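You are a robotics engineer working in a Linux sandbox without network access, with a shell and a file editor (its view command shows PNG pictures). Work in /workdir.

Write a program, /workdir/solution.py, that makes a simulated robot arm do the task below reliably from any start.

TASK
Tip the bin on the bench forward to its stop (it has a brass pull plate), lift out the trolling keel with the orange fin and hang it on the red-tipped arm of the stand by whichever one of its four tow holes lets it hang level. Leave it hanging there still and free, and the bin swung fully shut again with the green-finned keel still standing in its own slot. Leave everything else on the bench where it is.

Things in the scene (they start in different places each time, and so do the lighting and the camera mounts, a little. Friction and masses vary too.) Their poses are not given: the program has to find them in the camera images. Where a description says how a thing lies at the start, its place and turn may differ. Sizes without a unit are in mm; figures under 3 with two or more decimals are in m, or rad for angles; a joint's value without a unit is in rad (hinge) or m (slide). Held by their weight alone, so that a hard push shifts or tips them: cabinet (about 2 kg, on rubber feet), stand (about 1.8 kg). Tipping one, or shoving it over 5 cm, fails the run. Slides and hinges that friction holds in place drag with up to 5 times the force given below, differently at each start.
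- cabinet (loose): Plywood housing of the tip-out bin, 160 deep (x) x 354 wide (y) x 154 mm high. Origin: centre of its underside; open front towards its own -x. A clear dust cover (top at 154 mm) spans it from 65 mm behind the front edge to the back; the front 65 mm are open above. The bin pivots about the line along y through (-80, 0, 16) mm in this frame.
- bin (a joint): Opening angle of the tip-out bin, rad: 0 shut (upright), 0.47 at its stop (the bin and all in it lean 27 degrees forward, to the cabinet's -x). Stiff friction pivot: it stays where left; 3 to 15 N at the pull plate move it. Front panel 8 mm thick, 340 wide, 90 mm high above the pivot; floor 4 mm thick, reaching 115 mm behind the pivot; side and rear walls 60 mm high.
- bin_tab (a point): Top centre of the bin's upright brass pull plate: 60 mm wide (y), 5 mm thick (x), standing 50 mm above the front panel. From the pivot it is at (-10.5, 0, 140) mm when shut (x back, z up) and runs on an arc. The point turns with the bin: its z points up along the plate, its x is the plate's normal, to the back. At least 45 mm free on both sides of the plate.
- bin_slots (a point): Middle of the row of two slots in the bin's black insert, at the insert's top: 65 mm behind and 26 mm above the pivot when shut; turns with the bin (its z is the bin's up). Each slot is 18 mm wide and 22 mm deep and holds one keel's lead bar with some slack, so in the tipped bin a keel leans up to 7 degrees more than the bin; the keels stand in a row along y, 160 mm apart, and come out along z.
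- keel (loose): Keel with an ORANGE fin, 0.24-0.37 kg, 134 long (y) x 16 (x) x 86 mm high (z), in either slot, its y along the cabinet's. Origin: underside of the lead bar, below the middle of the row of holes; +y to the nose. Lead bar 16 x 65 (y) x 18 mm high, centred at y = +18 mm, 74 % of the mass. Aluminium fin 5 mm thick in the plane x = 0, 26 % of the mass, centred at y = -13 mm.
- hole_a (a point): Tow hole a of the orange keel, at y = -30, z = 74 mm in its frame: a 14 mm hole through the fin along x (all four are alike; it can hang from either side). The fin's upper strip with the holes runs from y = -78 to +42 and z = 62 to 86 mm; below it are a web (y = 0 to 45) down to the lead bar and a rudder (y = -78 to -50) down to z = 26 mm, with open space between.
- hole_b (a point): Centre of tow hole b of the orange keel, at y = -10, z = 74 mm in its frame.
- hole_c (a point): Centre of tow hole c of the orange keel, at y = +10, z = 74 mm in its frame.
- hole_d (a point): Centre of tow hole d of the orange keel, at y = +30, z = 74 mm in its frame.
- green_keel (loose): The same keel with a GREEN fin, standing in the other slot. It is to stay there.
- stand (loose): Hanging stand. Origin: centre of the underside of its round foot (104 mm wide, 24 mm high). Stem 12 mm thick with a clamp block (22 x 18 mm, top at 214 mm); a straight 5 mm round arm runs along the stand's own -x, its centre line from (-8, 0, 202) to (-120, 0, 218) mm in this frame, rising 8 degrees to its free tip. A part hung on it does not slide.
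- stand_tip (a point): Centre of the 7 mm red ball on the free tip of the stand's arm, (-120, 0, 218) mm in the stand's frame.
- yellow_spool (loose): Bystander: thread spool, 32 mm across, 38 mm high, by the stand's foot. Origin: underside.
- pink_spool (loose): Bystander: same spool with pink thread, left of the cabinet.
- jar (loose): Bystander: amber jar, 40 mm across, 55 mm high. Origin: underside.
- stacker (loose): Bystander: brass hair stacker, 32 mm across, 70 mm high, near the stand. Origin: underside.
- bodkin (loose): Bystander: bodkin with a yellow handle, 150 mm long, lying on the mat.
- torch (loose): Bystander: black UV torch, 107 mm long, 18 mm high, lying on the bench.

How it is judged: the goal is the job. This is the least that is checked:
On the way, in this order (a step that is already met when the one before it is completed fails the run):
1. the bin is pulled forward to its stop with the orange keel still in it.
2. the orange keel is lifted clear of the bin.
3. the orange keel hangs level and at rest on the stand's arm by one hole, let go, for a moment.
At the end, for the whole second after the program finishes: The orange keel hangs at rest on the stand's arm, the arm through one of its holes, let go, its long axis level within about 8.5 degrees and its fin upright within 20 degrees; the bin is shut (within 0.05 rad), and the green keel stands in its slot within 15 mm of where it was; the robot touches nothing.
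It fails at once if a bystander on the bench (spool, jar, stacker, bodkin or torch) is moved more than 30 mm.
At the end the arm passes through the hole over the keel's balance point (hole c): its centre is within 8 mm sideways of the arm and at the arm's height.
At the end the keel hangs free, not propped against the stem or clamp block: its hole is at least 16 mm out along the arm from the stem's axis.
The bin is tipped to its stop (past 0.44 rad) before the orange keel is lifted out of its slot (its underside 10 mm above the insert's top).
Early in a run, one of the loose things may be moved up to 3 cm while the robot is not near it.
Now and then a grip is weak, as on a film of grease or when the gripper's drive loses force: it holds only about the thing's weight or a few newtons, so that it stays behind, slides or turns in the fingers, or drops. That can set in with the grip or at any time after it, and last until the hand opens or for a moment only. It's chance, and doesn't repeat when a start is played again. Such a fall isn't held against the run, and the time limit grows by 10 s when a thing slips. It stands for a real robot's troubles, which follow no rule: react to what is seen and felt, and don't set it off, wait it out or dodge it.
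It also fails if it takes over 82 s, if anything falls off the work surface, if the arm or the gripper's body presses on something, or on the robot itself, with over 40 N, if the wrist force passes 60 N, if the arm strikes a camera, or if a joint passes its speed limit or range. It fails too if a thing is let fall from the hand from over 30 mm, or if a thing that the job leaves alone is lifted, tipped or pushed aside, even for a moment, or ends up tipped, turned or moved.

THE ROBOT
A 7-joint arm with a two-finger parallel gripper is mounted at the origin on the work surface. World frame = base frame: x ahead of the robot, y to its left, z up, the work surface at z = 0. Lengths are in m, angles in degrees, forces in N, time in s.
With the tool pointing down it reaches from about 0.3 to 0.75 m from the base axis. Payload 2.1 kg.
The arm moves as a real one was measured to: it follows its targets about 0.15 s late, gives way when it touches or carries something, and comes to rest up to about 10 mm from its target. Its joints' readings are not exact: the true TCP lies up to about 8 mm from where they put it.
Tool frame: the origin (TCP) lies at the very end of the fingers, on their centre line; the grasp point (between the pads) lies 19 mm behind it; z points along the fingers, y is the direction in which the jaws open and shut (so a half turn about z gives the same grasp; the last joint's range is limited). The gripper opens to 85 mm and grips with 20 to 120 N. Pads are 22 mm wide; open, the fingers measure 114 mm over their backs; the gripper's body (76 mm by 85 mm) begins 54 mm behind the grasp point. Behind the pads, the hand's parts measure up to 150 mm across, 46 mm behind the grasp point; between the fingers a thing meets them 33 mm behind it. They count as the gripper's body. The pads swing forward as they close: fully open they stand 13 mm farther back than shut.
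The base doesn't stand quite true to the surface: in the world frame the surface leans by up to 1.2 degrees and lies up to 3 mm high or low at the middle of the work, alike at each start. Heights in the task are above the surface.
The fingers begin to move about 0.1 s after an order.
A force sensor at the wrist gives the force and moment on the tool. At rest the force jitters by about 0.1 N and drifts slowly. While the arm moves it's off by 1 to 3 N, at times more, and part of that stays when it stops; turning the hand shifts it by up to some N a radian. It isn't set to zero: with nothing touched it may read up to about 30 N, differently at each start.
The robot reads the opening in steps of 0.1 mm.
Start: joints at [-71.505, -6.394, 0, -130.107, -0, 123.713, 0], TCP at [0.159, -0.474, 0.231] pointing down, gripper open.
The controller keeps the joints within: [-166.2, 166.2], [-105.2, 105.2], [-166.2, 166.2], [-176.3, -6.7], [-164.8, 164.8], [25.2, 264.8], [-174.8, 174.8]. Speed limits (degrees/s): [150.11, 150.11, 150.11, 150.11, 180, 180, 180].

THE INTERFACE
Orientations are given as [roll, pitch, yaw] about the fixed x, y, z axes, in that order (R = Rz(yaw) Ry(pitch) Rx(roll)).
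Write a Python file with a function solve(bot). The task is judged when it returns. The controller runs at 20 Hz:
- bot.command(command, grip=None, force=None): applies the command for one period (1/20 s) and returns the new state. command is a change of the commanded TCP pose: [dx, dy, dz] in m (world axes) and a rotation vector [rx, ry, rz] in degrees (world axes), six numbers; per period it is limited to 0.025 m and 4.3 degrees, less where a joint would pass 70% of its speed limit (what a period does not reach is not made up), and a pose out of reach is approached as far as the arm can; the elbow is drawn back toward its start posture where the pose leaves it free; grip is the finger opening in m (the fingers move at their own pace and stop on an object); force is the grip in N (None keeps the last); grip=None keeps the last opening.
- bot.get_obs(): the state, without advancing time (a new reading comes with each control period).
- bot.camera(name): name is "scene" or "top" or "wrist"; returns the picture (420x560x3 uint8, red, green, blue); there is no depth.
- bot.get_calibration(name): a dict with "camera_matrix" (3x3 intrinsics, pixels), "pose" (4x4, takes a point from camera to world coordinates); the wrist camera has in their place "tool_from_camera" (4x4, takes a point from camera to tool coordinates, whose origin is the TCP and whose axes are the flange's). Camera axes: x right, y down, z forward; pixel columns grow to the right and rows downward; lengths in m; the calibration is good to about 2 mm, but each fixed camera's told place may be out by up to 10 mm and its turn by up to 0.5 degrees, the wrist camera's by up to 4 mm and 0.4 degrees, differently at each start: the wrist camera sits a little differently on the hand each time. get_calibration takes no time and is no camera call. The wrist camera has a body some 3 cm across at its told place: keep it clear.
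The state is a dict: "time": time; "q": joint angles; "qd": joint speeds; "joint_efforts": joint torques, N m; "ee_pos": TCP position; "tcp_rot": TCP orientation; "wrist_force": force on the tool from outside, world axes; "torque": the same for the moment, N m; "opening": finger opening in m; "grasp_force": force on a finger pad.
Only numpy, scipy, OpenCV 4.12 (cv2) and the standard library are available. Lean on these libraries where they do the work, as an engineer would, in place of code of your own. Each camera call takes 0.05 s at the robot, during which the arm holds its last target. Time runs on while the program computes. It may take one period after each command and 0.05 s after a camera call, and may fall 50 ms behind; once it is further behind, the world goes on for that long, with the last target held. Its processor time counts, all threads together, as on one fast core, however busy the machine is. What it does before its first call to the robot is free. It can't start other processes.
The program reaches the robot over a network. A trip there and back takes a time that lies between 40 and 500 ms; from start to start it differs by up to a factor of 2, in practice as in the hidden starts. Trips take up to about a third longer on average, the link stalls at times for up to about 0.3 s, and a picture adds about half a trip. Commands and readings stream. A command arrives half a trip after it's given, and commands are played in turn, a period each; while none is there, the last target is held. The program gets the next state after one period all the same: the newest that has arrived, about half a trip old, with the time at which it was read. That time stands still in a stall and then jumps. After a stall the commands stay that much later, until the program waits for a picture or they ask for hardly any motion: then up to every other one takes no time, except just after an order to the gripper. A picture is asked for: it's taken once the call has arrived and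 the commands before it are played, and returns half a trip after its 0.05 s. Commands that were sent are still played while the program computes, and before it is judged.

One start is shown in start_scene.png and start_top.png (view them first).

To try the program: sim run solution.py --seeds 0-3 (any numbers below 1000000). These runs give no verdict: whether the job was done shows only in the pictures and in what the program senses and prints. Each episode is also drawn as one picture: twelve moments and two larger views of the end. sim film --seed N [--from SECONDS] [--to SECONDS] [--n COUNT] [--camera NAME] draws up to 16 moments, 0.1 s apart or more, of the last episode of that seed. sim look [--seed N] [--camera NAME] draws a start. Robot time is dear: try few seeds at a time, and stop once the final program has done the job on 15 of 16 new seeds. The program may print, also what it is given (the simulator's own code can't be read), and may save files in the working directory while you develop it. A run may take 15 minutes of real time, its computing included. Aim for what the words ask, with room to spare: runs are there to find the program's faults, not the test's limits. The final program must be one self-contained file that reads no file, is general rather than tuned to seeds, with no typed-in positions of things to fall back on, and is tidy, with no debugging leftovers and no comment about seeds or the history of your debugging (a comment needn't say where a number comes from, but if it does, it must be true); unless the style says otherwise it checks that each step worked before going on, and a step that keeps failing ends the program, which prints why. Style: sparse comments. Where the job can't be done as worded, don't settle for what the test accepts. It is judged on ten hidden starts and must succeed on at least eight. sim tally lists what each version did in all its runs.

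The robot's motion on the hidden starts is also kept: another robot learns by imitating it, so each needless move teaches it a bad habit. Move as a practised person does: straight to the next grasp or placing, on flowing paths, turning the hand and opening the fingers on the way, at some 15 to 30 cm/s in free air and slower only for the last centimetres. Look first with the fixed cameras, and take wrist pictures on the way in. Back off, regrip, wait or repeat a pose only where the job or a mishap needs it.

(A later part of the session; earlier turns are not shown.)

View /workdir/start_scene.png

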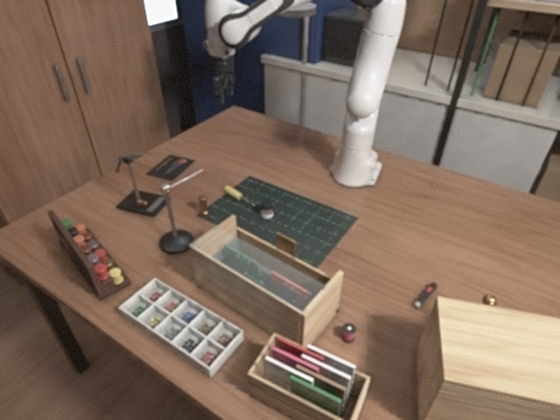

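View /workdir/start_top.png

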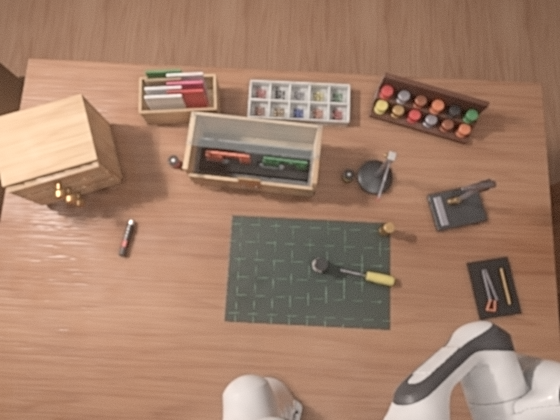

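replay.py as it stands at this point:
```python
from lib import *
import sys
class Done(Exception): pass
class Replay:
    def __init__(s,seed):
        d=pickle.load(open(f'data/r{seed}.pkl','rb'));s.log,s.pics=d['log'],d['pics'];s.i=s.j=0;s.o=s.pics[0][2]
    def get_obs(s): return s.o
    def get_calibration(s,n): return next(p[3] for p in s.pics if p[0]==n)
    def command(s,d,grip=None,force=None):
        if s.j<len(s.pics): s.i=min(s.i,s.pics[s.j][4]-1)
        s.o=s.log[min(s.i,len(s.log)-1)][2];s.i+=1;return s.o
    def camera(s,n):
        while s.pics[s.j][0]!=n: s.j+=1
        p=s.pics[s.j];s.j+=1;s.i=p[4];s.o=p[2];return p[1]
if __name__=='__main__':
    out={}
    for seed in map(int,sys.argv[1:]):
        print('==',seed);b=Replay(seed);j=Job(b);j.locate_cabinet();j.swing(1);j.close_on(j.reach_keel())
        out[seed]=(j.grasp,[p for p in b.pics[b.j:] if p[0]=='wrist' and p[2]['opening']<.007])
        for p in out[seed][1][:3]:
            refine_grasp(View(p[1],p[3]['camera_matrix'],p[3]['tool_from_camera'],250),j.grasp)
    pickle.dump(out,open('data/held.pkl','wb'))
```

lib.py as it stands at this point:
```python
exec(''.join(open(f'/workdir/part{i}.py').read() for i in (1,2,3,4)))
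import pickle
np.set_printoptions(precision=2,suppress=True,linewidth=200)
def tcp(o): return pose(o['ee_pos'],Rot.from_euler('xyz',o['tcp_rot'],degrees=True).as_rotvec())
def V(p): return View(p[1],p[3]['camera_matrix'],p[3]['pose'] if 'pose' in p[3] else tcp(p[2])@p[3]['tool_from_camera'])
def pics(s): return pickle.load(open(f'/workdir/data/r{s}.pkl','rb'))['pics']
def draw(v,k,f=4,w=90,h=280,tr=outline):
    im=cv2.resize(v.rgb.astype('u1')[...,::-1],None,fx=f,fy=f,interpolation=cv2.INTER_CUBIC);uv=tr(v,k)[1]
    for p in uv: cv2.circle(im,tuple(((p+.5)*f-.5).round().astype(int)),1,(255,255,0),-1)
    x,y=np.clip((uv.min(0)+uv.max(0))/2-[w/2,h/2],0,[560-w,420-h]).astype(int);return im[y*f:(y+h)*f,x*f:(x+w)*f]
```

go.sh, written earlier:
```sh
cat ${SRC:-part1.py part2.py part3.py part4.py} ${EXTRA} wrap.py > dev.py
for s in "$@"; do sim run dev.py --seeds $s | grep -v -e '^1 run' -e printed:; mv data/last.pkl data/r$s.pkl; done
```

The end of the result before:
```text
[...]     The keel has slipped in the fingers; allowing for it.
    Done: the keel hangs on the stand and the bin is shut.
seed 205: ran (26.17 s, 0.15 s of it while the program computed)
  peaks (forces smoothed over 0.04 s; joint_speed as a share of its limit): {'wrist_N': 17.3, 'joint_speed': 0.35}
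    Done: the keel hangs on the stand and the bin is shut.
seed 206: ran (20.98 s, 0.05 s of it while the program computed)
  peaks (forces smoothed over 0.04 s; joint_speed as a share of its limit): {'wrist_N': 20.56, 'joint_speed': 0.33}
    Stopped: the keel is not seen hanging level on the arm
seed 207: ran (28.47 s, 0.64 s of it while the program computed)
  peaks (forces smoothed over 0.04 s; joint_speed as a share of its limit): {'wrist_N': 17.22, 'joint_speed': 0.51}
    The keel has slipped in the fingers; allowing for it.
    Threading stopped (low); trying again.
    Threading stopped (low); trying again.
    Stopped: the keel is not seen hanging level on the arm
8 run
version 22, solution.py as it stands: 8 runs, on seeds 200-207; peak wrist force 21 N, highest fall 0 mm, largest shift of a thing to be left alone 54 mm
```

```bash
cd /workdir && sim film --seed 200 --camera wrist --from 12 --to 27 --n 16; sim film --seed 206 --camera wrist --from 13.5 --to 21 --n 16; sim film --seed 207 --camera wrist --from 13.5 --to 28.4 --n 16
```

```text
picture: /workdir/pics/part_13_200.png
picture: /workdir/pics/part_14_206.png
picture: /workdir/pics/part_15_207.png
```

View /workdir/pics/part_13_200.png

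View /workdir/pics/part_14_206.png

View /workdir/pics/part_15_207.png

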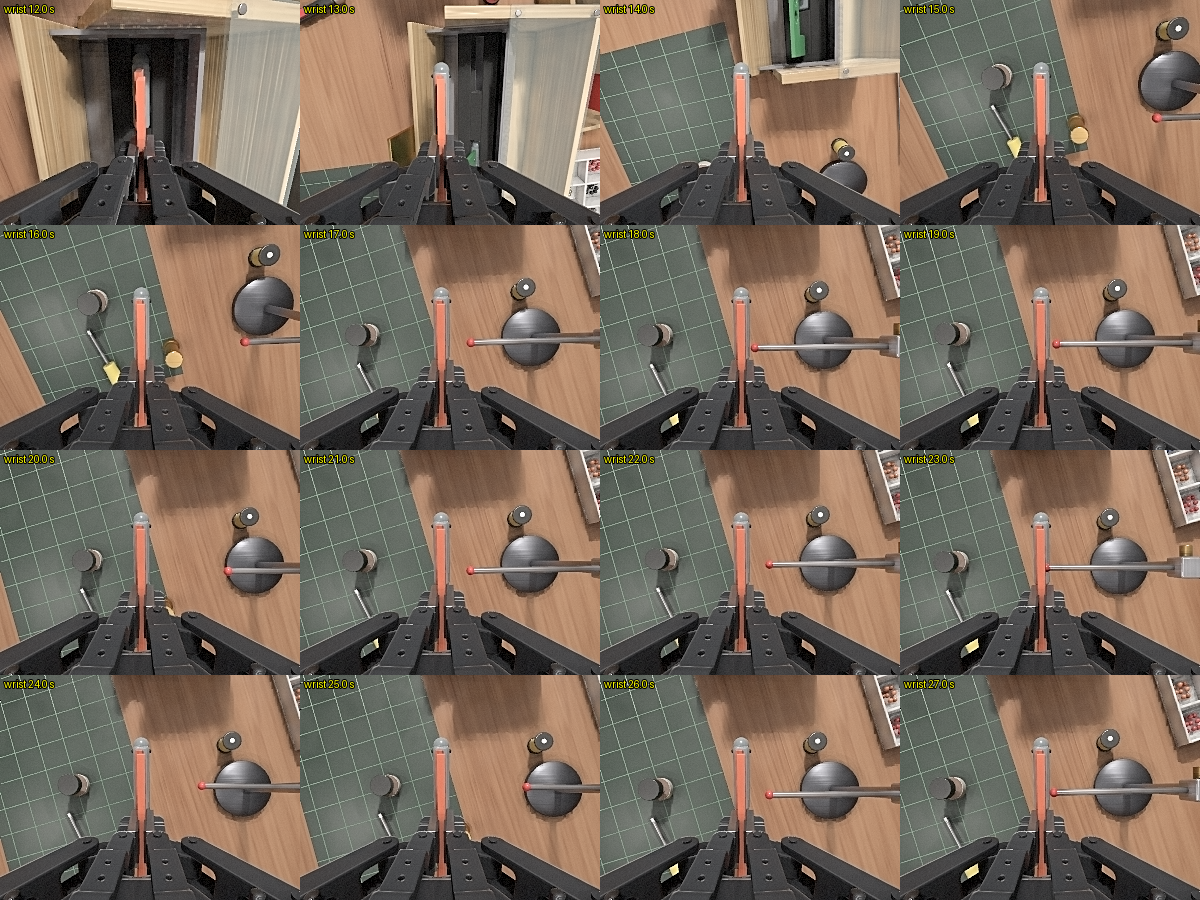

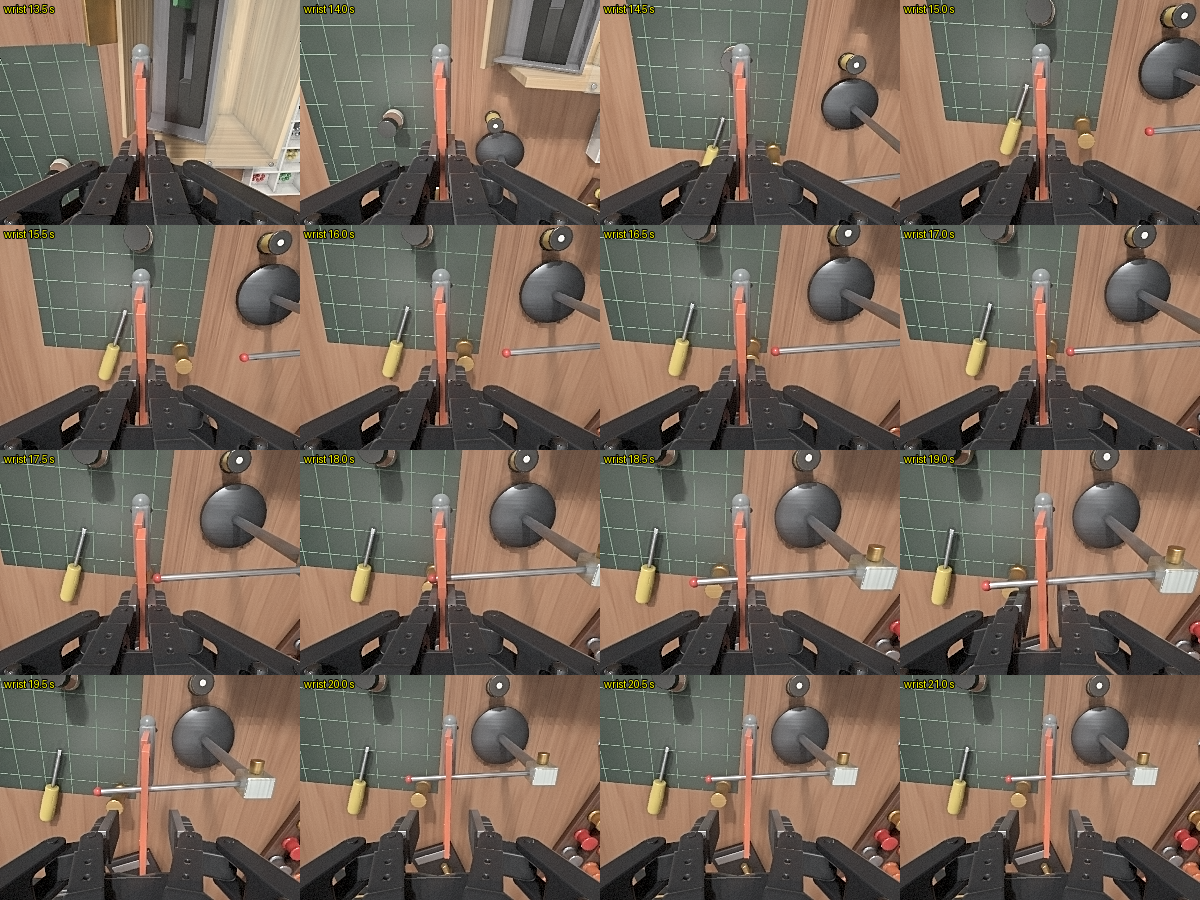

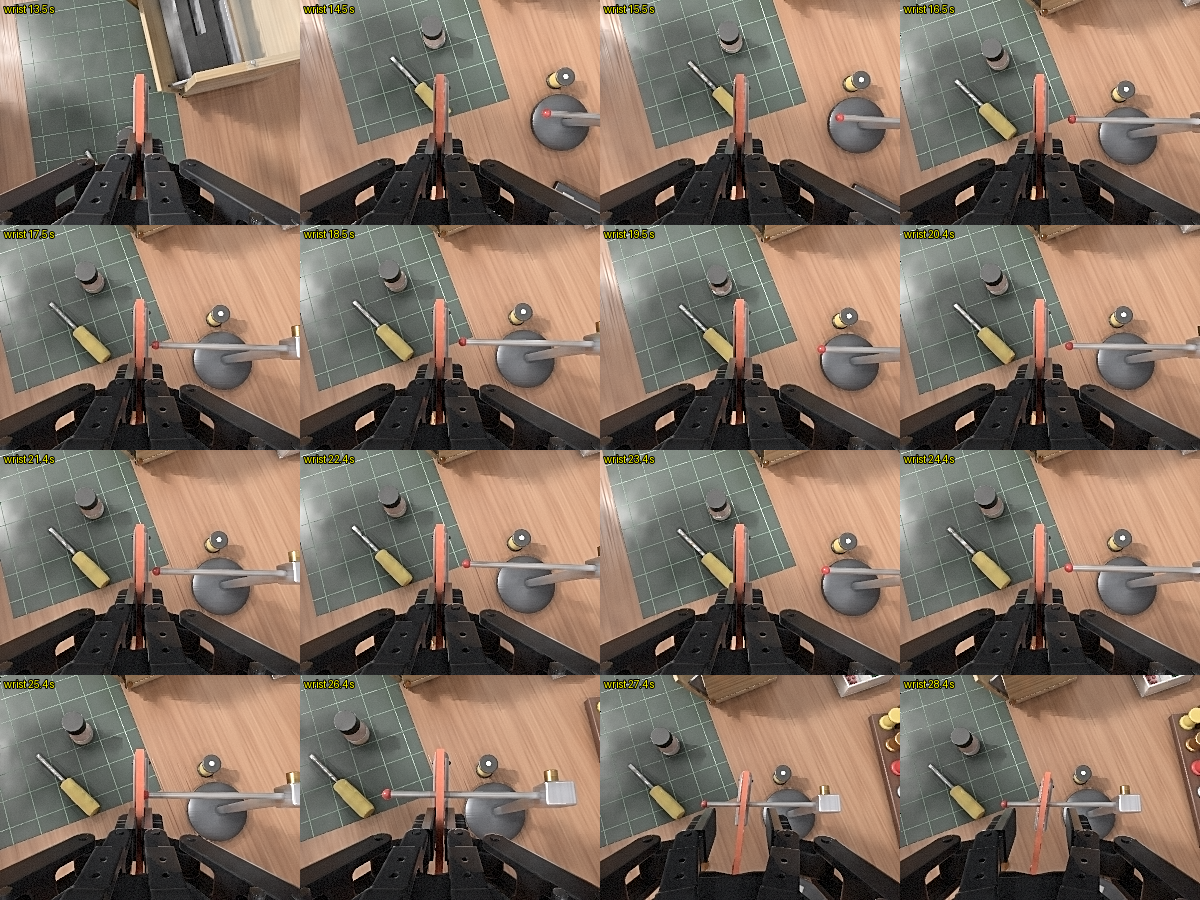

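```bash
cd /workdir && sim film --seed 200 --camera wrist --from 11.9 --to 17 --n 2; sim film --seed 207 --camera wrist --from 11.7 --to 24.4 --n 2; sim film --seed 200 --camera wrist --from 11.8 --to 13.3 --n 16; sim film --seed 200 --camera scene --from 17 --to 21 --n 2; bash go.sh 200 206 207 | grep -v -e peaks -e drawn -e '  at ' -e '  stand'
```

```text
picture: /workdir/pics/part_16_200.png
picture: /workdir/pics/part_17_207.png
picture: /workdir/pics/part_18_200.png
picture: /workdir/pics/part_19_200.png
seed 200: ran (27.41 s, 0.16 s of it while the program computed)
    cab [685.6 184.3   6.1   0.1  -0.2  -7.4] 1 [ 4.5 10.4  6.1  0.2 -0.2 -1.4] 0.63
    swung 0.039 0.517 run 11.8 12.6 slide -0.0015 False 8.1
    keel [-2.9  4.1  2.7  0.2 -1.9  0.2] 0.78 roll 0.01
    grasp 3.2 79 [ 0.6  0.   2.3  0.  -0.2  0. ]
      held 0.89 [-0.2  0.6 -0.  -0.1 -0.5 -0.4] [-22.5   0.6 -10. ]
    ball [ 556.2 -207.5  224.1    0.     0.   -17.1] [array([ 0., -0.])] [-79.4  -1.5   4.8]
      held 0.88 [-0.1  1.2 -0.   0.2 -0.4 -0. ] [-22.5   1.2 -10. ]
    ball [ 556.6 -207.   223.2    0.     0.   -16.5] [array([-0.2, -2. ]), array([0. , 0.1])] [-20.3  -0.8   1.1]
    seat seated 19.3 [31.9  0.1 -4.8] [-0.3  0.2  3. ]
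    hung [ 3.8 -0.8  1.5  0.4 -2.7 -0. ] 0.88 [ -0.1  -2.4 -16.4]
    swung -0.039 0.431 run 4.3 7.6 slide -0.0015 True 24.6
    end slide -0.001
    Done: the keel hangs on the stand and the bin is shut.
seed 206: ran (26.66 s, 0.11 s of it while the program computed)
    cab [700.8 156.5   4.4   0.   -0.1  -3.3] -1 [ 5.8  6.5  4.4  0.  -0.1 -0.3] 0.68
    swung 0.051 0.536 run 12.8 15.3 slide 0.0 False 8.1
    keel [-3.9  4.7  3.2  0.1 -2.   0.1] 0.77 roll 0.15
    grasp 3.5 79 [ 1.8  0.  -0.5  0.  -0.   0. ]
      held 0.72 [ 0.1  0.4  1.3  0.1 -0.6 -0. ] [-21.    0.4 -14.6]
    ball [ 495.6 -214.3  222.4    0.     0.     4. ] [array([ 0., -0.])] [-76.8  11.6   2.3]
      held 0.8 [ 0.1  0.2  0.7  0.2 -0.5 -0.2] [-21.    0.2 -15.2]
    ball [ 495.7 -213.9  222.1    0.     0.     4.4] [array([ 0.1, -1.2]), array([-0. ,  0.1])] [-22.9  -0.1   0.2]
    seat seated 18.8 [33.  -0.6 -6.8] [0.1 0.1 3. ]
    hung [ 0.1 -6.9  2.5 -1.3 -1.4 -1. ] 0.39 [-1.3 -1.3  3.4]
    swung -0.051 0.402 run 4.6 7.0 slide 0.0 True 23.9
    end slide -0.002
    Done: the keel hangs on the stand and the bin is shut.
seed 207: ran (26.36 s, 0.38 s of it while the program computed)
    cab [594.5  62.9   4.3  -0.5  -0.2   2.4] -1 [ 4.2  6.1  4.3 -0.5 -0.1 -0.6] 0.67
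    swung 0.017 0.495 run 11.7 12.8 slide -0.001 False 7.4
    keel [-3.4  3.1  0.3  0.6 -1.2  0.2] 0.83 roll -0.33
    grasp 3.3 79 [-0.5  0.  -1.1  0.  -0.2  0. ]
      held 0.51 [-1.2  1.4  0.5 -0.2 -0.6  0.1] [-23.2   1.4  -5.4]
      slipped 0.58 [-1.7  2.5 -4.7  0.7  0.1 -0. ]
    ball [ 464.5 -358.2  222.3    0.     0.   -20.1] [array([-0., -0.])] [-83.1  -5.1   1.5]
      held 0.64 [-1.3  1.7  0.2 -0.  -0.8  0.3] [-23.3   1.7  -5.7]
    ball [ 465.1 -357.8  221.2    0.     0.   -21.1] [array([-0.2, -1.3]), array([0. , 0.1])] [-24.4  -0.1   1.2]
    seat seated 18.2 [30.3 -0.5 -2.5] [-0.7  0.4  2. ]
    hung [ 2.1  0.9  0.8  0.8 -1.8 -3.2] 0.74 [  0.3  -1.9 -24.3]
    swung -0.017 0.448 run 4.5 6.8 slide -0.001 True 23.7
    end slide -0.003
    Done: the keel hangs on the stand and the bin is shut.
```

View /workdir/pics/part_16_200.png

View /workdir/pics/part_17_207.png

View /workdir/pics/part_19_200.png

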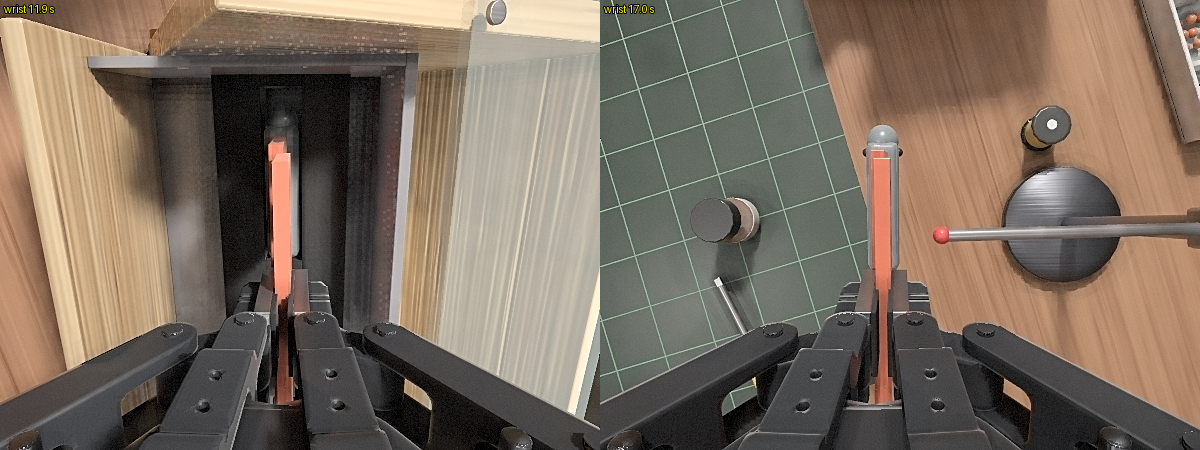

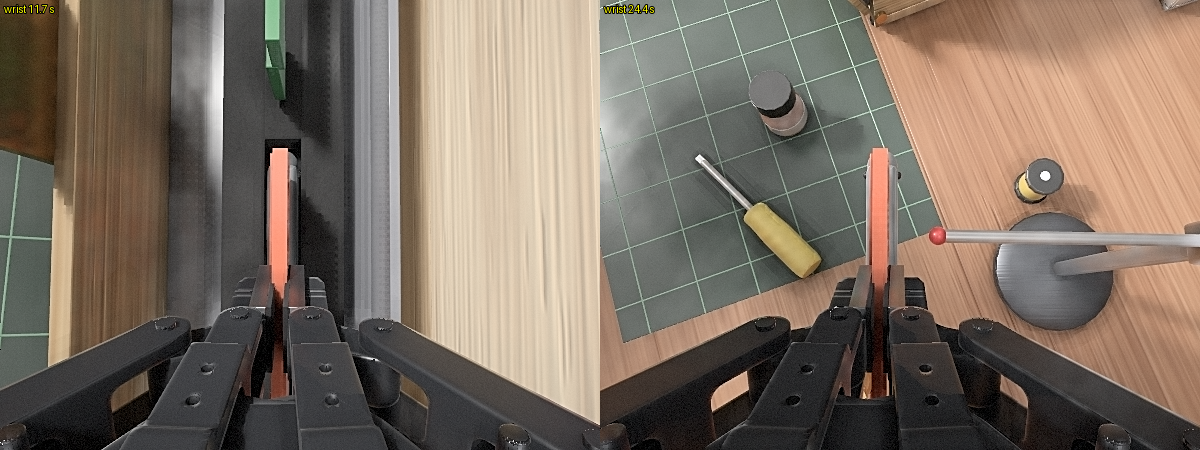

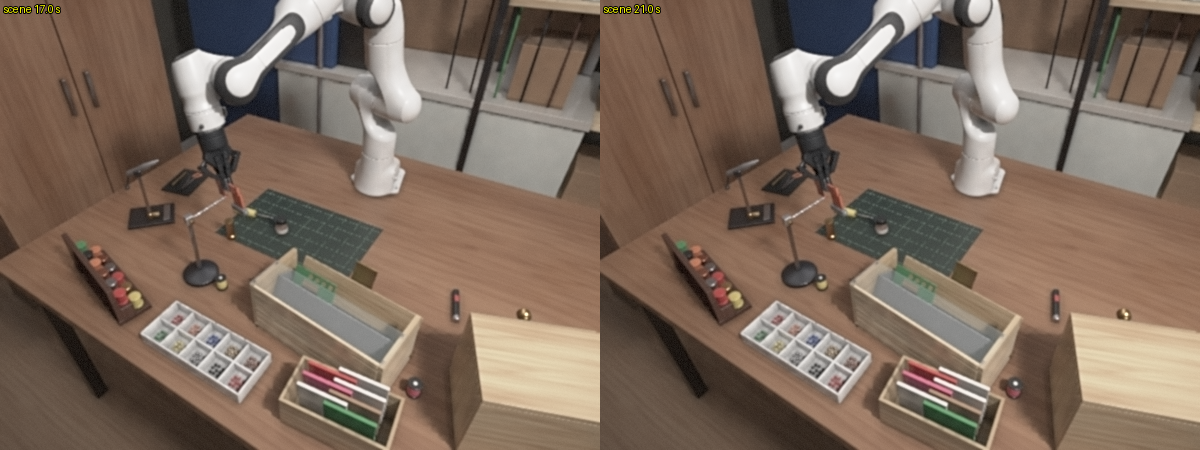

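```bash
cd /workdir && cat > t23.py <<'E'
from replay import *
import io,contextlib,lib
H=pickle.load(open('data/held.pkl','rb'));S={}
for seed,f in((200,16),(207,17)):
    with contextlib.redirect_stdout(io.StringIO()):
        b=Replay(seed);j=Job(b);j.locate_cabinet();j.swing(1);j.close_on(j.reach_keel())
    P=[p for p in b.pics[b.j:] if p[0]=='wrist' and p[2]['opening']<.007];p=P[-1];H[seed]=(j.grasp,P)
    im=cv2.resize(cv2.imread(f'pics/part_{f}_{seed}.png')[:,600:,::-1],(560,420),interpolation=cv2.INTER_CUBIC)
    g=lambda x:cv2.cvtColor(x,cv2.COLOR_RGB2GRAY).astype('f4')
    m=np.zeros((420,560),'u1');m[300:415,200:330]=1
    M=np.eye(2,3,dtype='f4');cc,M=cv2.findTransformECC(g(p[1]),g(im),M,cv2.MOTION_TRANSLATION,(3,100,1e-5),m,1);print(cc,M)
    S[seed]=(j.grasp,[(im,p[3])])
for s in(21,22): S[s]=(H[s][0],[(p[1],p[3]) for p in H[s][1]])
pickle.dump(S,open('data/slip.pkl','wb'));pickle.dump(H,open('data/held.pkl','wb'))
E
python3 t23.py; cat > t24.py <<'E'
from lib import *
S=pickle.load(open('data/slip.pkl','rb'));ims=[]
for s,(g,P) in S.items():
    im,c=P[0];v=View(im,c['camera_matrix'],c['tool_from_camera'],250);print('==',s)
    k,_=refine_grasp(v,g);ims.append(draw(v,k,6,50,200,end_outline))
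    for turn,drop in [(0,5),(0,10),(0,15)]+[(t,12*t) for t in(.04,.1,.16,.22,.28)]:
        gg=offset(0,0,drop)@g@GRIP@pose(rotvec=(-turn,0,0))@inv(GRIP)
        k,sh=refine_keel(v,[gg],15,[.003,.003,.0012,.03,.012,.012]);print('     ',turn,round(drop,1),round(sh,2),six(inv(g@pose(HOLE))@k@pose(HOLE)))
        if turn==.1: ims.append(draw(v,k,6,50,200,end_outline))
cv2.imwrite('t.png',np.hstack([i[:1200] for i in ims[:6]]))
E
python3 t24.py
```

View /workdir/t.png

```text
0.7843165187681023 [[ 1.    0.   -1.57]
 [ 0.    1.   -0.23]]
0.8065837466709145 [[ 1.    0.   -1.63]
 [ 0.    1.    0.77]]
== 200
  held 0.4 [ 6.3  1.8 -1.5  0.3  1.2 -0.1] [-16.    1.8 -11.4]
  slipped 0.94 [-1.9 -3.6 -4.9 -7.3  0.1  0.1]
      0 5 0.39 [-2.  -6.5 -3.1 -2.4 -0.1  0. ]
      0 10 0.49 [-2.  -6.6 -8.6 -4.2  0.5  0.2]
      0 15 0.39 [ -2.2  -7.2 -13.5  -3.8   0.2   0.3]
      0.04 0.5 0.38 [-1.7 -4.6 -0.1 -3.5 -0.4 -0.6]
      0.1 1.2 0.79 [-1.9 -3.4 -2.9 -7.4  0.1  0. ]
      0.16 1.9 0.94 [-1.9 -3.6 -4.9 -7.3  0.1  0.1]
      0.22 2.6 0.59 [ -2.1  -2.6  -7.1 -12.5   0.2   0.1]
      0.28 3.4 0.64 [ -2.2  -2.8  -9.3 -15.6  -0.4   0.1]
== 207
  held 0.46 [ 1.1  2.4 -0.2 -0.   0.2  0. ] [-20.9   2.4  -6.1]
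  slipped 0.56 [ -3.6   2.8 -13.2 -22.8   0.1   0.2]
      0 5 0.54 [-2.7 -0.  -4.9 -0.5  0.1 -0.3]
      0 10 0.51 [-3.   1.1 -9.6  0.   0.  -0.4]
      0 15 0.5 [ -3.3   2.2 -14.4   0.1   0.   -0.2]
      0.04 0.5 0.41 [-2.5 -0.9 -1.5 -2.1 -0.1 -0.2]
      0.1 1.2 0.54 [-2.7 -0.6 -3.6 -7.5  0.1  0.1]
      0.16 1.9 0.38 [-2.9 -0.1 -5.6 -9.5  0.1  0. ]
      0.22 2.6 0.53 [ -3.1   0.4  -7.5 -12.   -0.1  -0.1]
      0.28 3.4 0.56 [ -3.4   1.   -9.5 -14.1  -0.3   0.1]
== 21
  held 0.49 [ 2.2 -0.2 -0.7  0.7  0.9 -0.2] [-17.8  -0.2 -20.1]
  slipped 0.81 [ 0.4  0.6 -4.7 -4.3 -0.4  0.1]
      0 5 0.41 [ 0.1 -2.6 -4.6 -0.8 -0.3  0.1]
      0 10 0.52 [ 0.1 -3.8 -8.1 -0.6 -0.3 -0.3]
      0 15 0.62 [ -0.   -2.2 -13.8  -3.   -0.2  -0. ]
      0.04 0.5 0.78 [ 0.7  1.7 -1.3 -4.8 -0.3  0.1]
      0.1 1.2 0.81 [ 0.4  0.6 -4.7 -4.3 -0.4  0.1]
      0.16 1.9 0.41 [ 0.2  3.7 -7.4 -7.9 -0.4 -0.6]
      0.22 2.6 0.36 [  0.2   2.7 -10.  -10.6   0.5  -0. ]
      0.28 3.4 0.36 [  0.1   0.6 -10.7 -15.6   0.4   0.2]
== 22
  held 0.27 [ 5.7 -0.9  0.2 -0.3  0.6 -0.3] [-18.2  -0.9 -13. ]
  slipped 0.67 [ 0.9 -0.  -3.9 -7.2  0.1  0.1]
      0 5 0.61 [ 0.8 -4.2 -4.5 -3.4  0.1 -0. ]
      0 10 0.71 [ 0.7 -4.9 -8.2 -3.4  0.2 -0.2]
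      0 15 0.53 [  0.5  -6.2 -12.7  -2.7   0.2  -0.1]
      0.04 0.5 0.6 [ 0.9 -3.3 -1.7 -4.   0.  -0.1]
      0.1 1.2 0.67 [ 0.9 -0.  -3.9 -7.2  0.1  0.1]
      0.16 1.9 0.68 [ 0.8 -0.6 -6.5 -7.   0.2  0. ]
      0.22 2.6 0.54 [  0.7   0.1  -8.1 -13.4   0.    0.4]
      0.28 3.4 0.47 [  0.7  -0.2 -10.6 -14.4   0.1   0.3]
```

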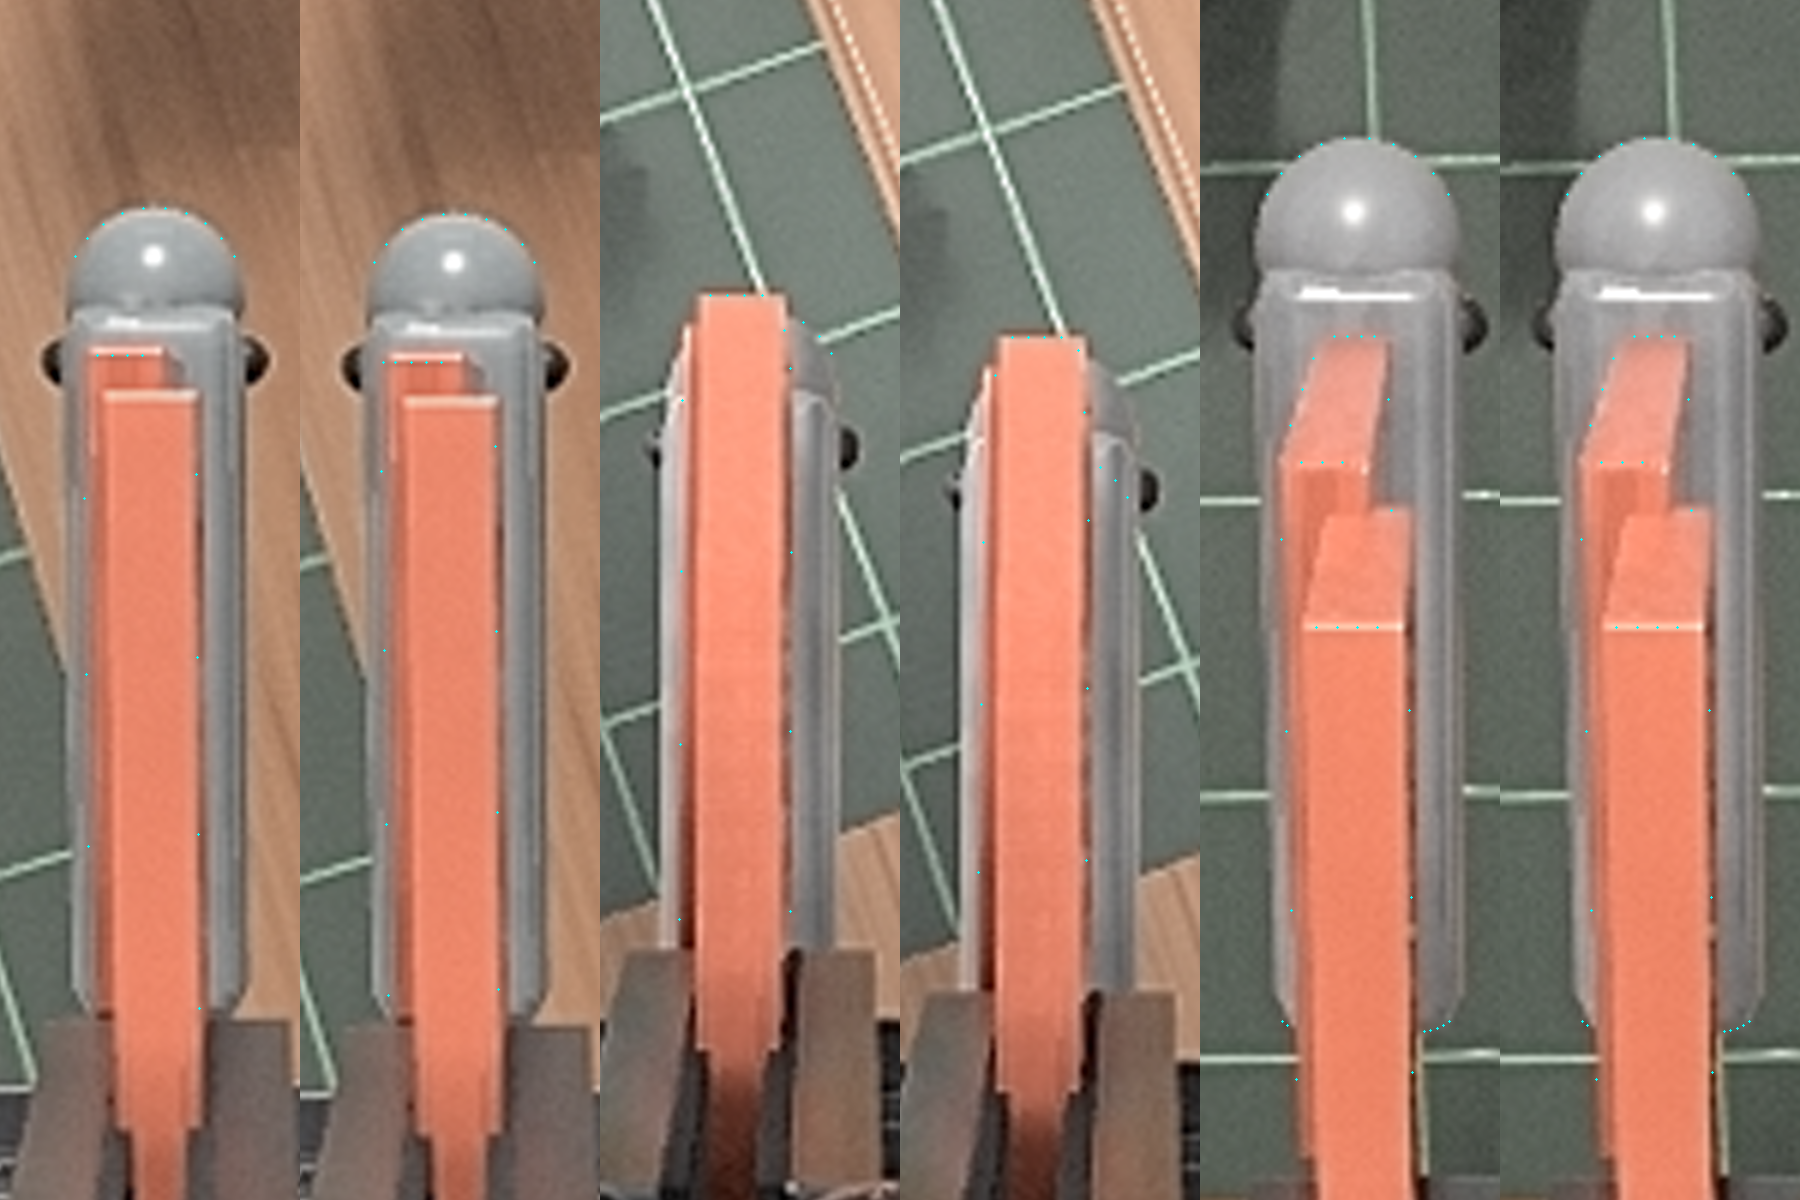

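```bash
cd /workdir && cat > t25.py <<'E'
from lib import *
H=pickle.load(open('data/held.pkl','rb'));S=pickle.load(open('data/slip.pkl','rb'))
def pad_point(g):
    n,p=g[:3,2],apply(g,[0,0,.086]);x=-.011
    return np.array([x,0,p[2]-n[0]*(x-p[0])/n[2]+n[1]*p[1]/n[2]])
def step_row(v,guess,up,down):
    u,r=np.rint(guess).astype(int)
    t=np.clip(v.rgb[r-up-3:r+down+4,u-30:u+31]@ORANGE/50-.4,0,1)
    c=int(round((t[-6:].sum(0)*np.arange(61)).sum()/t[-6:].sum()))
    c=np.clip(c,12,48)
    fall=[(w[:-6]+w[1:-5]+w[2:-4]-w[4:-2]-w[5:-1]-w[6:])/3 for w in(t[:,c-11:c].sum(1),t[:,c:c+12].sum(1))]
    f=np.minimum(*fall);i=np.argmax(f);w=np.maximum(f-f[i]/2,0)*(abs(np.arange(len(f))-i)<4)
    return r-up+(w*np.arange(len(f))).sum()/w.sum(),f[i],np.max(f*(abs(np.arange(len(f))-i)>4))
ims=[]
def do(tag,im,c,g):
    v=View(im,c['camera_matrix'],c['tool_from_camera']);uv=v.project(pad_point(g));r=step_row(v,uv,28,16)
    a=cv2.resize(im[235:305,int(uv[0])-25:int(uv[0])+25,::-1],None,fx=4,fy=4,interpolation=cv2.INTER_CUBIC);y=int((r[0]-235+.5)*4);cv2.line(a,(0,y),(30,y),(255,255,0));cv2.putText(a,str(tag),(2,15),0,.5,(255,255,255))
    return uv,np.round(r,1),a
for s,(g,P) in H.items():
    R=[do(s,p[1],p[3],g) for p in P[:3]];print(s,R[0][0].round(1),[r[1] for r in R]);ims.append(R[0][2])
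for s,f in((200,16),(207,17)):
    for sl in(slice(0,600),slice(600,1200)):
        im=cv2.resize(cv2.imread(f'pics/part_{f}_{s}.png')[:,sl,::-1],(560,420),interpolation=cv2.INTER_CUBIC);r=do(f'film{s}',im,S[s][1][0][1],S[s][0]);print('film',s,r[1]);ims.append(r[2])
while len(ims)%8: ims.append(ims[0]*0)
cv2.imwrite('t.png',np.vstack([np.hstack(ims[i:i+8]) for i in range(0,len(ims),8)]))
E
python3 t25.py
```

View /workdir/t.png

```text
0 [266.5 273.1] [array([279.1,   1.7,   0.8]), array([279. ,   1.6,   0.5])]
1 [266.8 270. ] [array([285.5,   0.1,   0. ]), array([256.3,   0.4,   0.1])]
4 [266.1 277.9] [array([276.1,   1.6,   0.4]), array([275.8,   1.6,   0.4])]
5 [265.7 282.1] [array([275.7,   2.1,   1.9]), array([281.4,   2. ,   2. ])]
6 [265.8 280.9] [array([282. ,   3.5,   0.9]), array([281.7,   3.7,   0.9])]
7 [266.  278.9] [array([278.5,   1.7,   0.5]), array([278.6,   1.7,   0.4])]
20 [266. 279.] [array([278.1,   1.8,   0.6]), array([278.2,   1.9,   0.6])]
21 [265.7 282. ] [array([273. ,   2. ,   0.4]), array([272.9,   2. ,   0.5]), array([273. ,   2. ,   0.4])]
22 [266.5 273.5] [array([272.3,   2.7,   1.3]), array([271.6,   2.4,   1. ])]
23 [265.9 279.8] [array([281.6,   1.8,   0.6]), array([281.6,   2. ,   0.5])]
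24 [266.8 269.8] [array([260.7,   1.9,   0.7]), array([260.7,   1.9,   0.7])]
25 [265.6 284. ] [array([288.5,   2.4,   1.3]), array([288.6,   2.3,   1.4])]
26 [266.4 274.9] [array([281.8,   2.1,   0.5]), array([281.2,   2.1,   0.6])]
27 [265.8 281.7] [array([281. ,   1.3,   0.5]), array([280.8,   1.4,   0.5])]
/workdir/t25.py:9: RuntimeWarning: invalid value encountered in scalar divide
  c=int(round((t[-6:].sum(0)*np.arange(61)).sum()/t[-6:].sum()))
Traceback (most recent call last):
  File "/workdir/t25.py", line 20, in <module>
    R=[do(s,p[1],p[3],g) for p in P[:3]];print(s,R[0][0].round(1),[r[1] for r in R]);ims.append(R[0][2])
       ~~^^^^^^^^^^^^^^^
  File "/workdir/t25.py", line 16, in do
    v=View(im,c['camera_matrix'],c['tool_from_camera']);uv=v.project(pad_point(g));r=step_row(v,uv,28,16)
                                                                                     ~~~~~~~~^^^^^^^^^^^^
  File "/workdir/t25.py", line 9, in step_row
    c=int(round((t[-6:].sum(0)*np.arange(61)).sum()/t[-6:].sum()))
          ~~~~~^^^^^^^^^^^^^^^^^^^^^^^^^^^^^^^^^^^^^^^^^^^^^^^^^^
ValueError: cannot convert float NaN to integer
```

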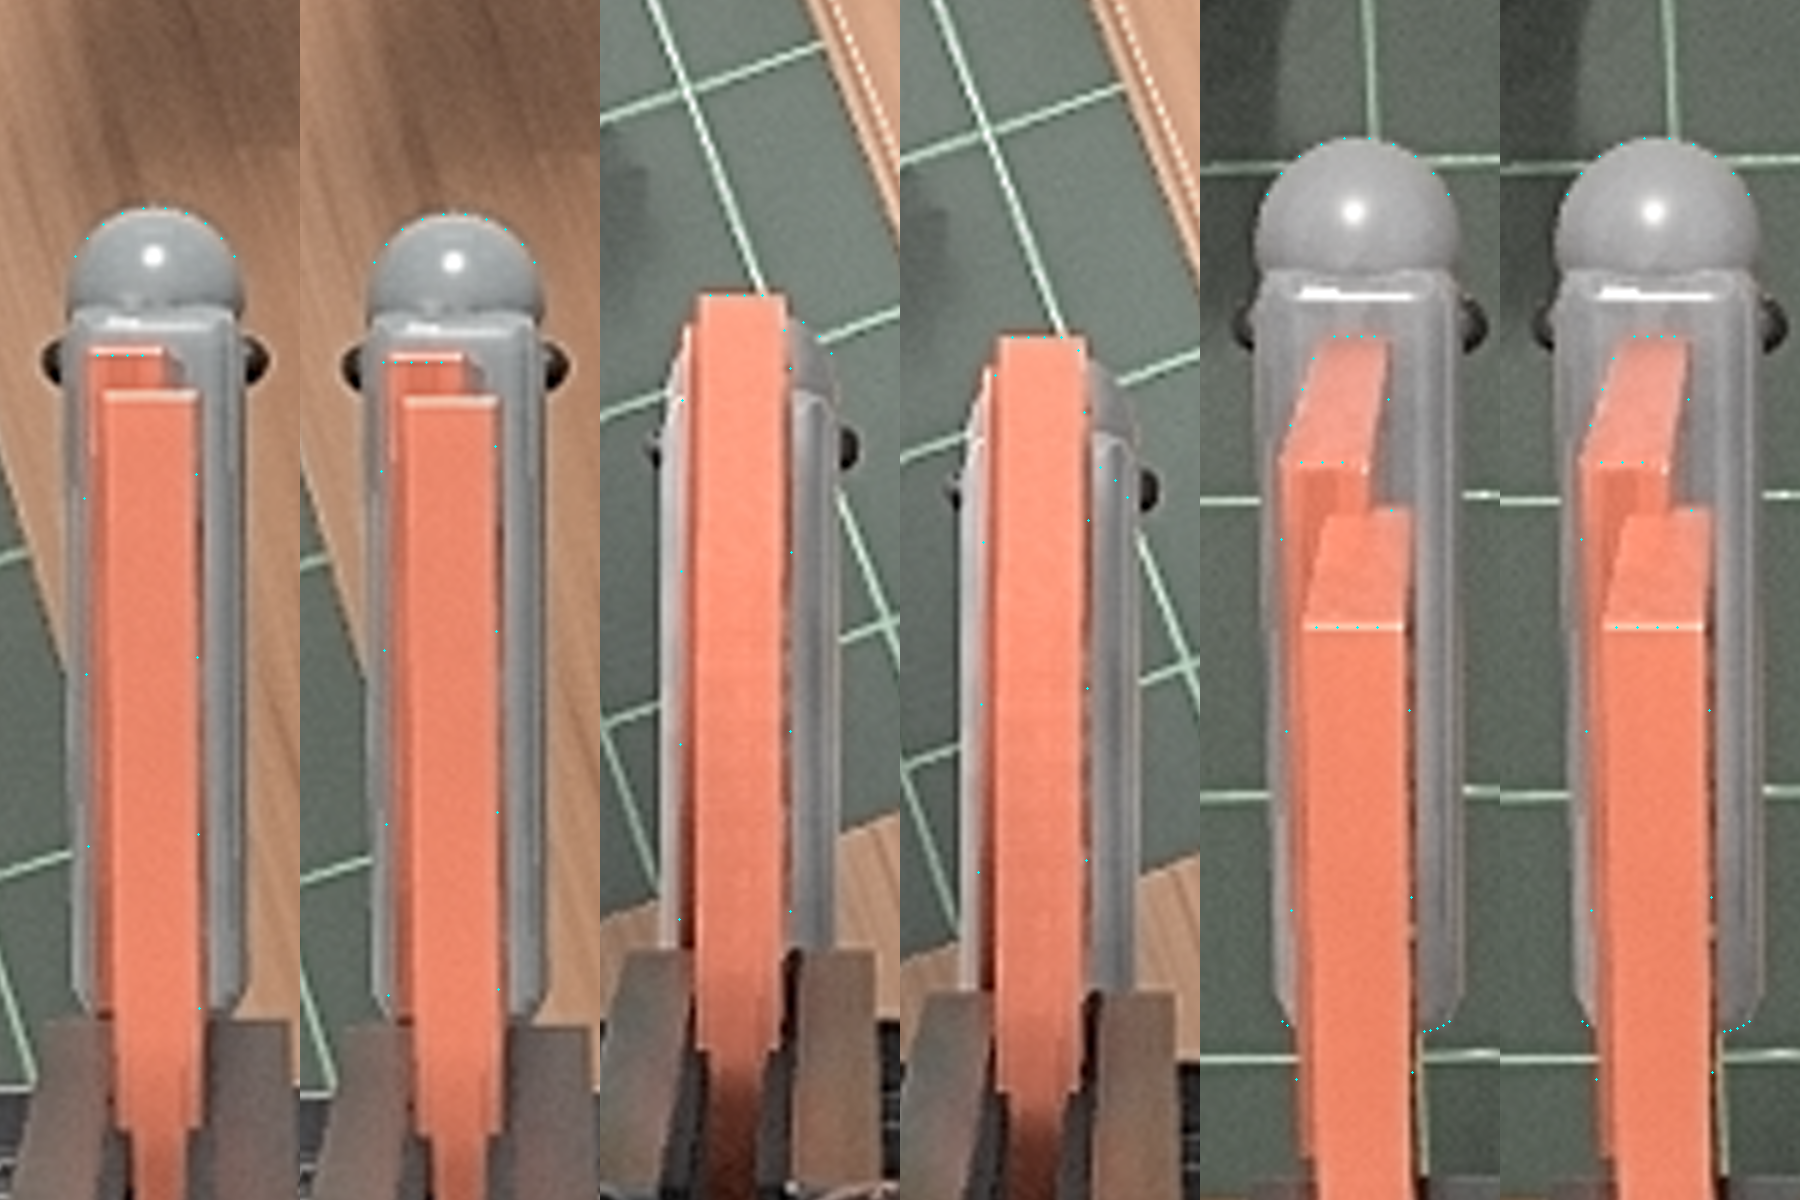

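```bash
cd /workdir && python3 - <<'E'
p=open('t25.py').read()
a=p.index('def step_row');b=p.index('ims=[]')
p=p[:a]+'''def step_row(v,guess,up,down):
    u,r=np.rint(guess).astype(int)
    red=cv2.blur(v.rgb[r-up-2:r+down+3,u-28:u+29,0],(2,3),anchor=(0,1))
    fall=(red[:-4]-red[4:])/(red[:-4].max(1,keepdims=True)+20)
    pair=np.minimum(fall[:,:-15],cv2.dilate(fall,np.ones((1,5)))[:,15:])
    f=pair.max(1);i=np.argmax(f);near=abs(np.arange(len(f))-i)<4;w=np.maximum(f-f[i]/2,0)*near
    return r-up+(w*np.arange(len(f))).sum()/w.sum(),f[i]*100,np.max(f*(abs(np.arange(len(f))-i)>4))*100
'''+p[b:]
open('t25.py','w').write(p)
E
python3 t25.py
```

View /workdir/t.png

```text
0 [266.5 273.1] [array([258.4,  58.9,  25.3]), array([257.9,  51.5,  28.5])]
1 [266.8 270. ] [array([273.3,  37.1,  12.7]), array([273.4,  36.4,  18.9])]
4 [266.1 277.9] [array([288.6,  36.1,  31.7]), array([289.1,  33.2,  31. ])]
5 [265.7 282.1] [array([274.8,  35.4,  32.4]), array([274.8,  33. ,  32.3])]
6 [265.8 280.9] [array([280.4,  40.3,  22.9]), array([280.5,  40.4,  24.3])]
7 [266.  278.9] [array([278.8,  34.8,  26.8]), array([278.8,  32.3,  21.5])]
20 [266. 279.] [array([278.3,  30.4,  12.7]), array([278.3,  31.4,  10.6])]
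21 [265.7 282. ] [array([272.8,  43.4,  30.8]), array([272.8,  43.2,  32.3]), array([272.7,  43.6,  31.7])]
22 [266.5 273.5] [array([271.8,  40.4,  38. ]), array([271.2,  38.1,  34.6])]
23 [265.9 279.8] [array([281.6,  41.8,  26.7]), array([281.6,  42.3,  24.4])]
24 [266.8 269.8] [array([283.9,  38.8,  35.8]), array([283.9,  39.3,  36.5])]
25 [265.6 284. ] [array([288.5,  40.3,  24.8]), array([288.5,  39.6,  19. ])]
26 [266.4 274.9] [array([260.1,  41. ,  39.1]), array([274. ,  32.1,  25.1])]
27 [265.8 281.7] [array([293. ,  44.1,  29.8]), array([293. ,  41.9,  31. ])]
28 [266.3 275.5] [array([271.4,  39.8,  33.4]), array([271.3,  37.3,  36.7])]
29 [265.6 283.7] [array([287.8,  42.4,  31.6]), array([287.7,  41.6,  29.3])]
30 [266.5 273.3] [array([281.4,  45.4,  41.3]), array([281.4,  47.3,  37.7])]
200 [266.7 271.4] [array([268.6,  25.3,  18.7]), array([268. ,  26.2,  17.3])]
207 [266.6 271.9] [array([244.4,  43.9,  40.8]), array([261.7,  45.4,  37.8])]
film 200 [273.9  37.9  13.4]
film 200 [269.5  30.5  21.1]
film 207 [263.9  39.8  27.8]
film 207 [287.3  40.6  29. ]
```

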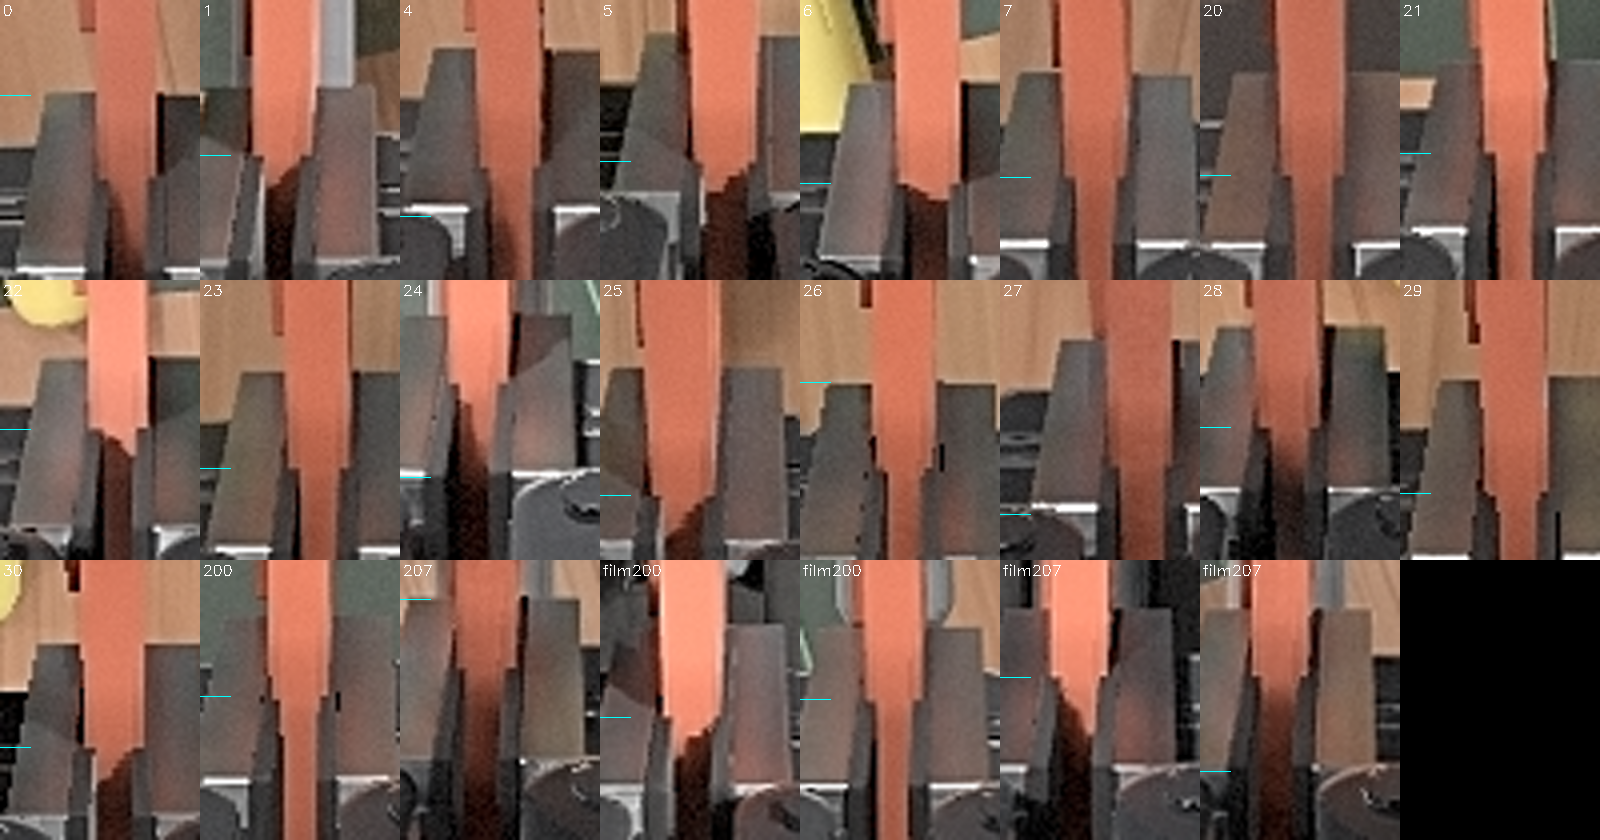

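```bash
cd /workdir && cat > t26.py <<'E'
from lib import *
H=pickle.load(open('data/held.pkl','rb'));obs=[]
for s,(g,P) in H.items():
    if s in(21,22): continue
    for p in P[:2]:
        v=View(p[1],p[3]['camera_matrix'],p[3]['tool_from_camera'],250)
        k,sh=refine_keel(v,[g],15,[.003,.003,.0015,.02,.012,.012])
        for sx in(-1,1):
            uv=v.project(apply(k,np.array([sx*9.2,45,11])*MM));G=cv2.GaussianBlur(v.rgb.mean(-1),(0,0),1.3)
            u,r=np.rint(uv).astype(int);w=G[r-9:r+10,u-2:u+3];i=np.unravel_index(w.argmin(),w.shape)
            obs.append((v,k,sx,np.array([u-2+i[1],r-9+i[0]]),s,w.min(),w.max()))
f=lambda x:np.concatenate([v.project(apply(k,x*[sx,1,1]*MM))-uv for v,k,sx,uv,*_ in obs])
r=least_squares(f,np.array([9.2,45,11.]),loss='cauchy');print(r.x);R=f(r.x).reshape(-1,2)
print(np.median(abs(R),0),[(o[4],round(e[1],1),int(o[5])) for o,e in zip(obs,R) if abs(e[1])>1.5])
E
python3 t26.py
```

```text
[ 9.09 44.04 12.11]
[0.34 0.66] [(0, np.float64(2.0), 51), (0, np.float64(1.8), 49), (1, np.float64(1.6), 69), (1, np.float64(1.6), 76), (23, np.float64(11.5), 38), (24, np.float64(10.3), 44), (26, np.float64(9.8), 48), (27, np.float64(-5.9), 66), (207, np.float64(-4.0), 64)]
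```

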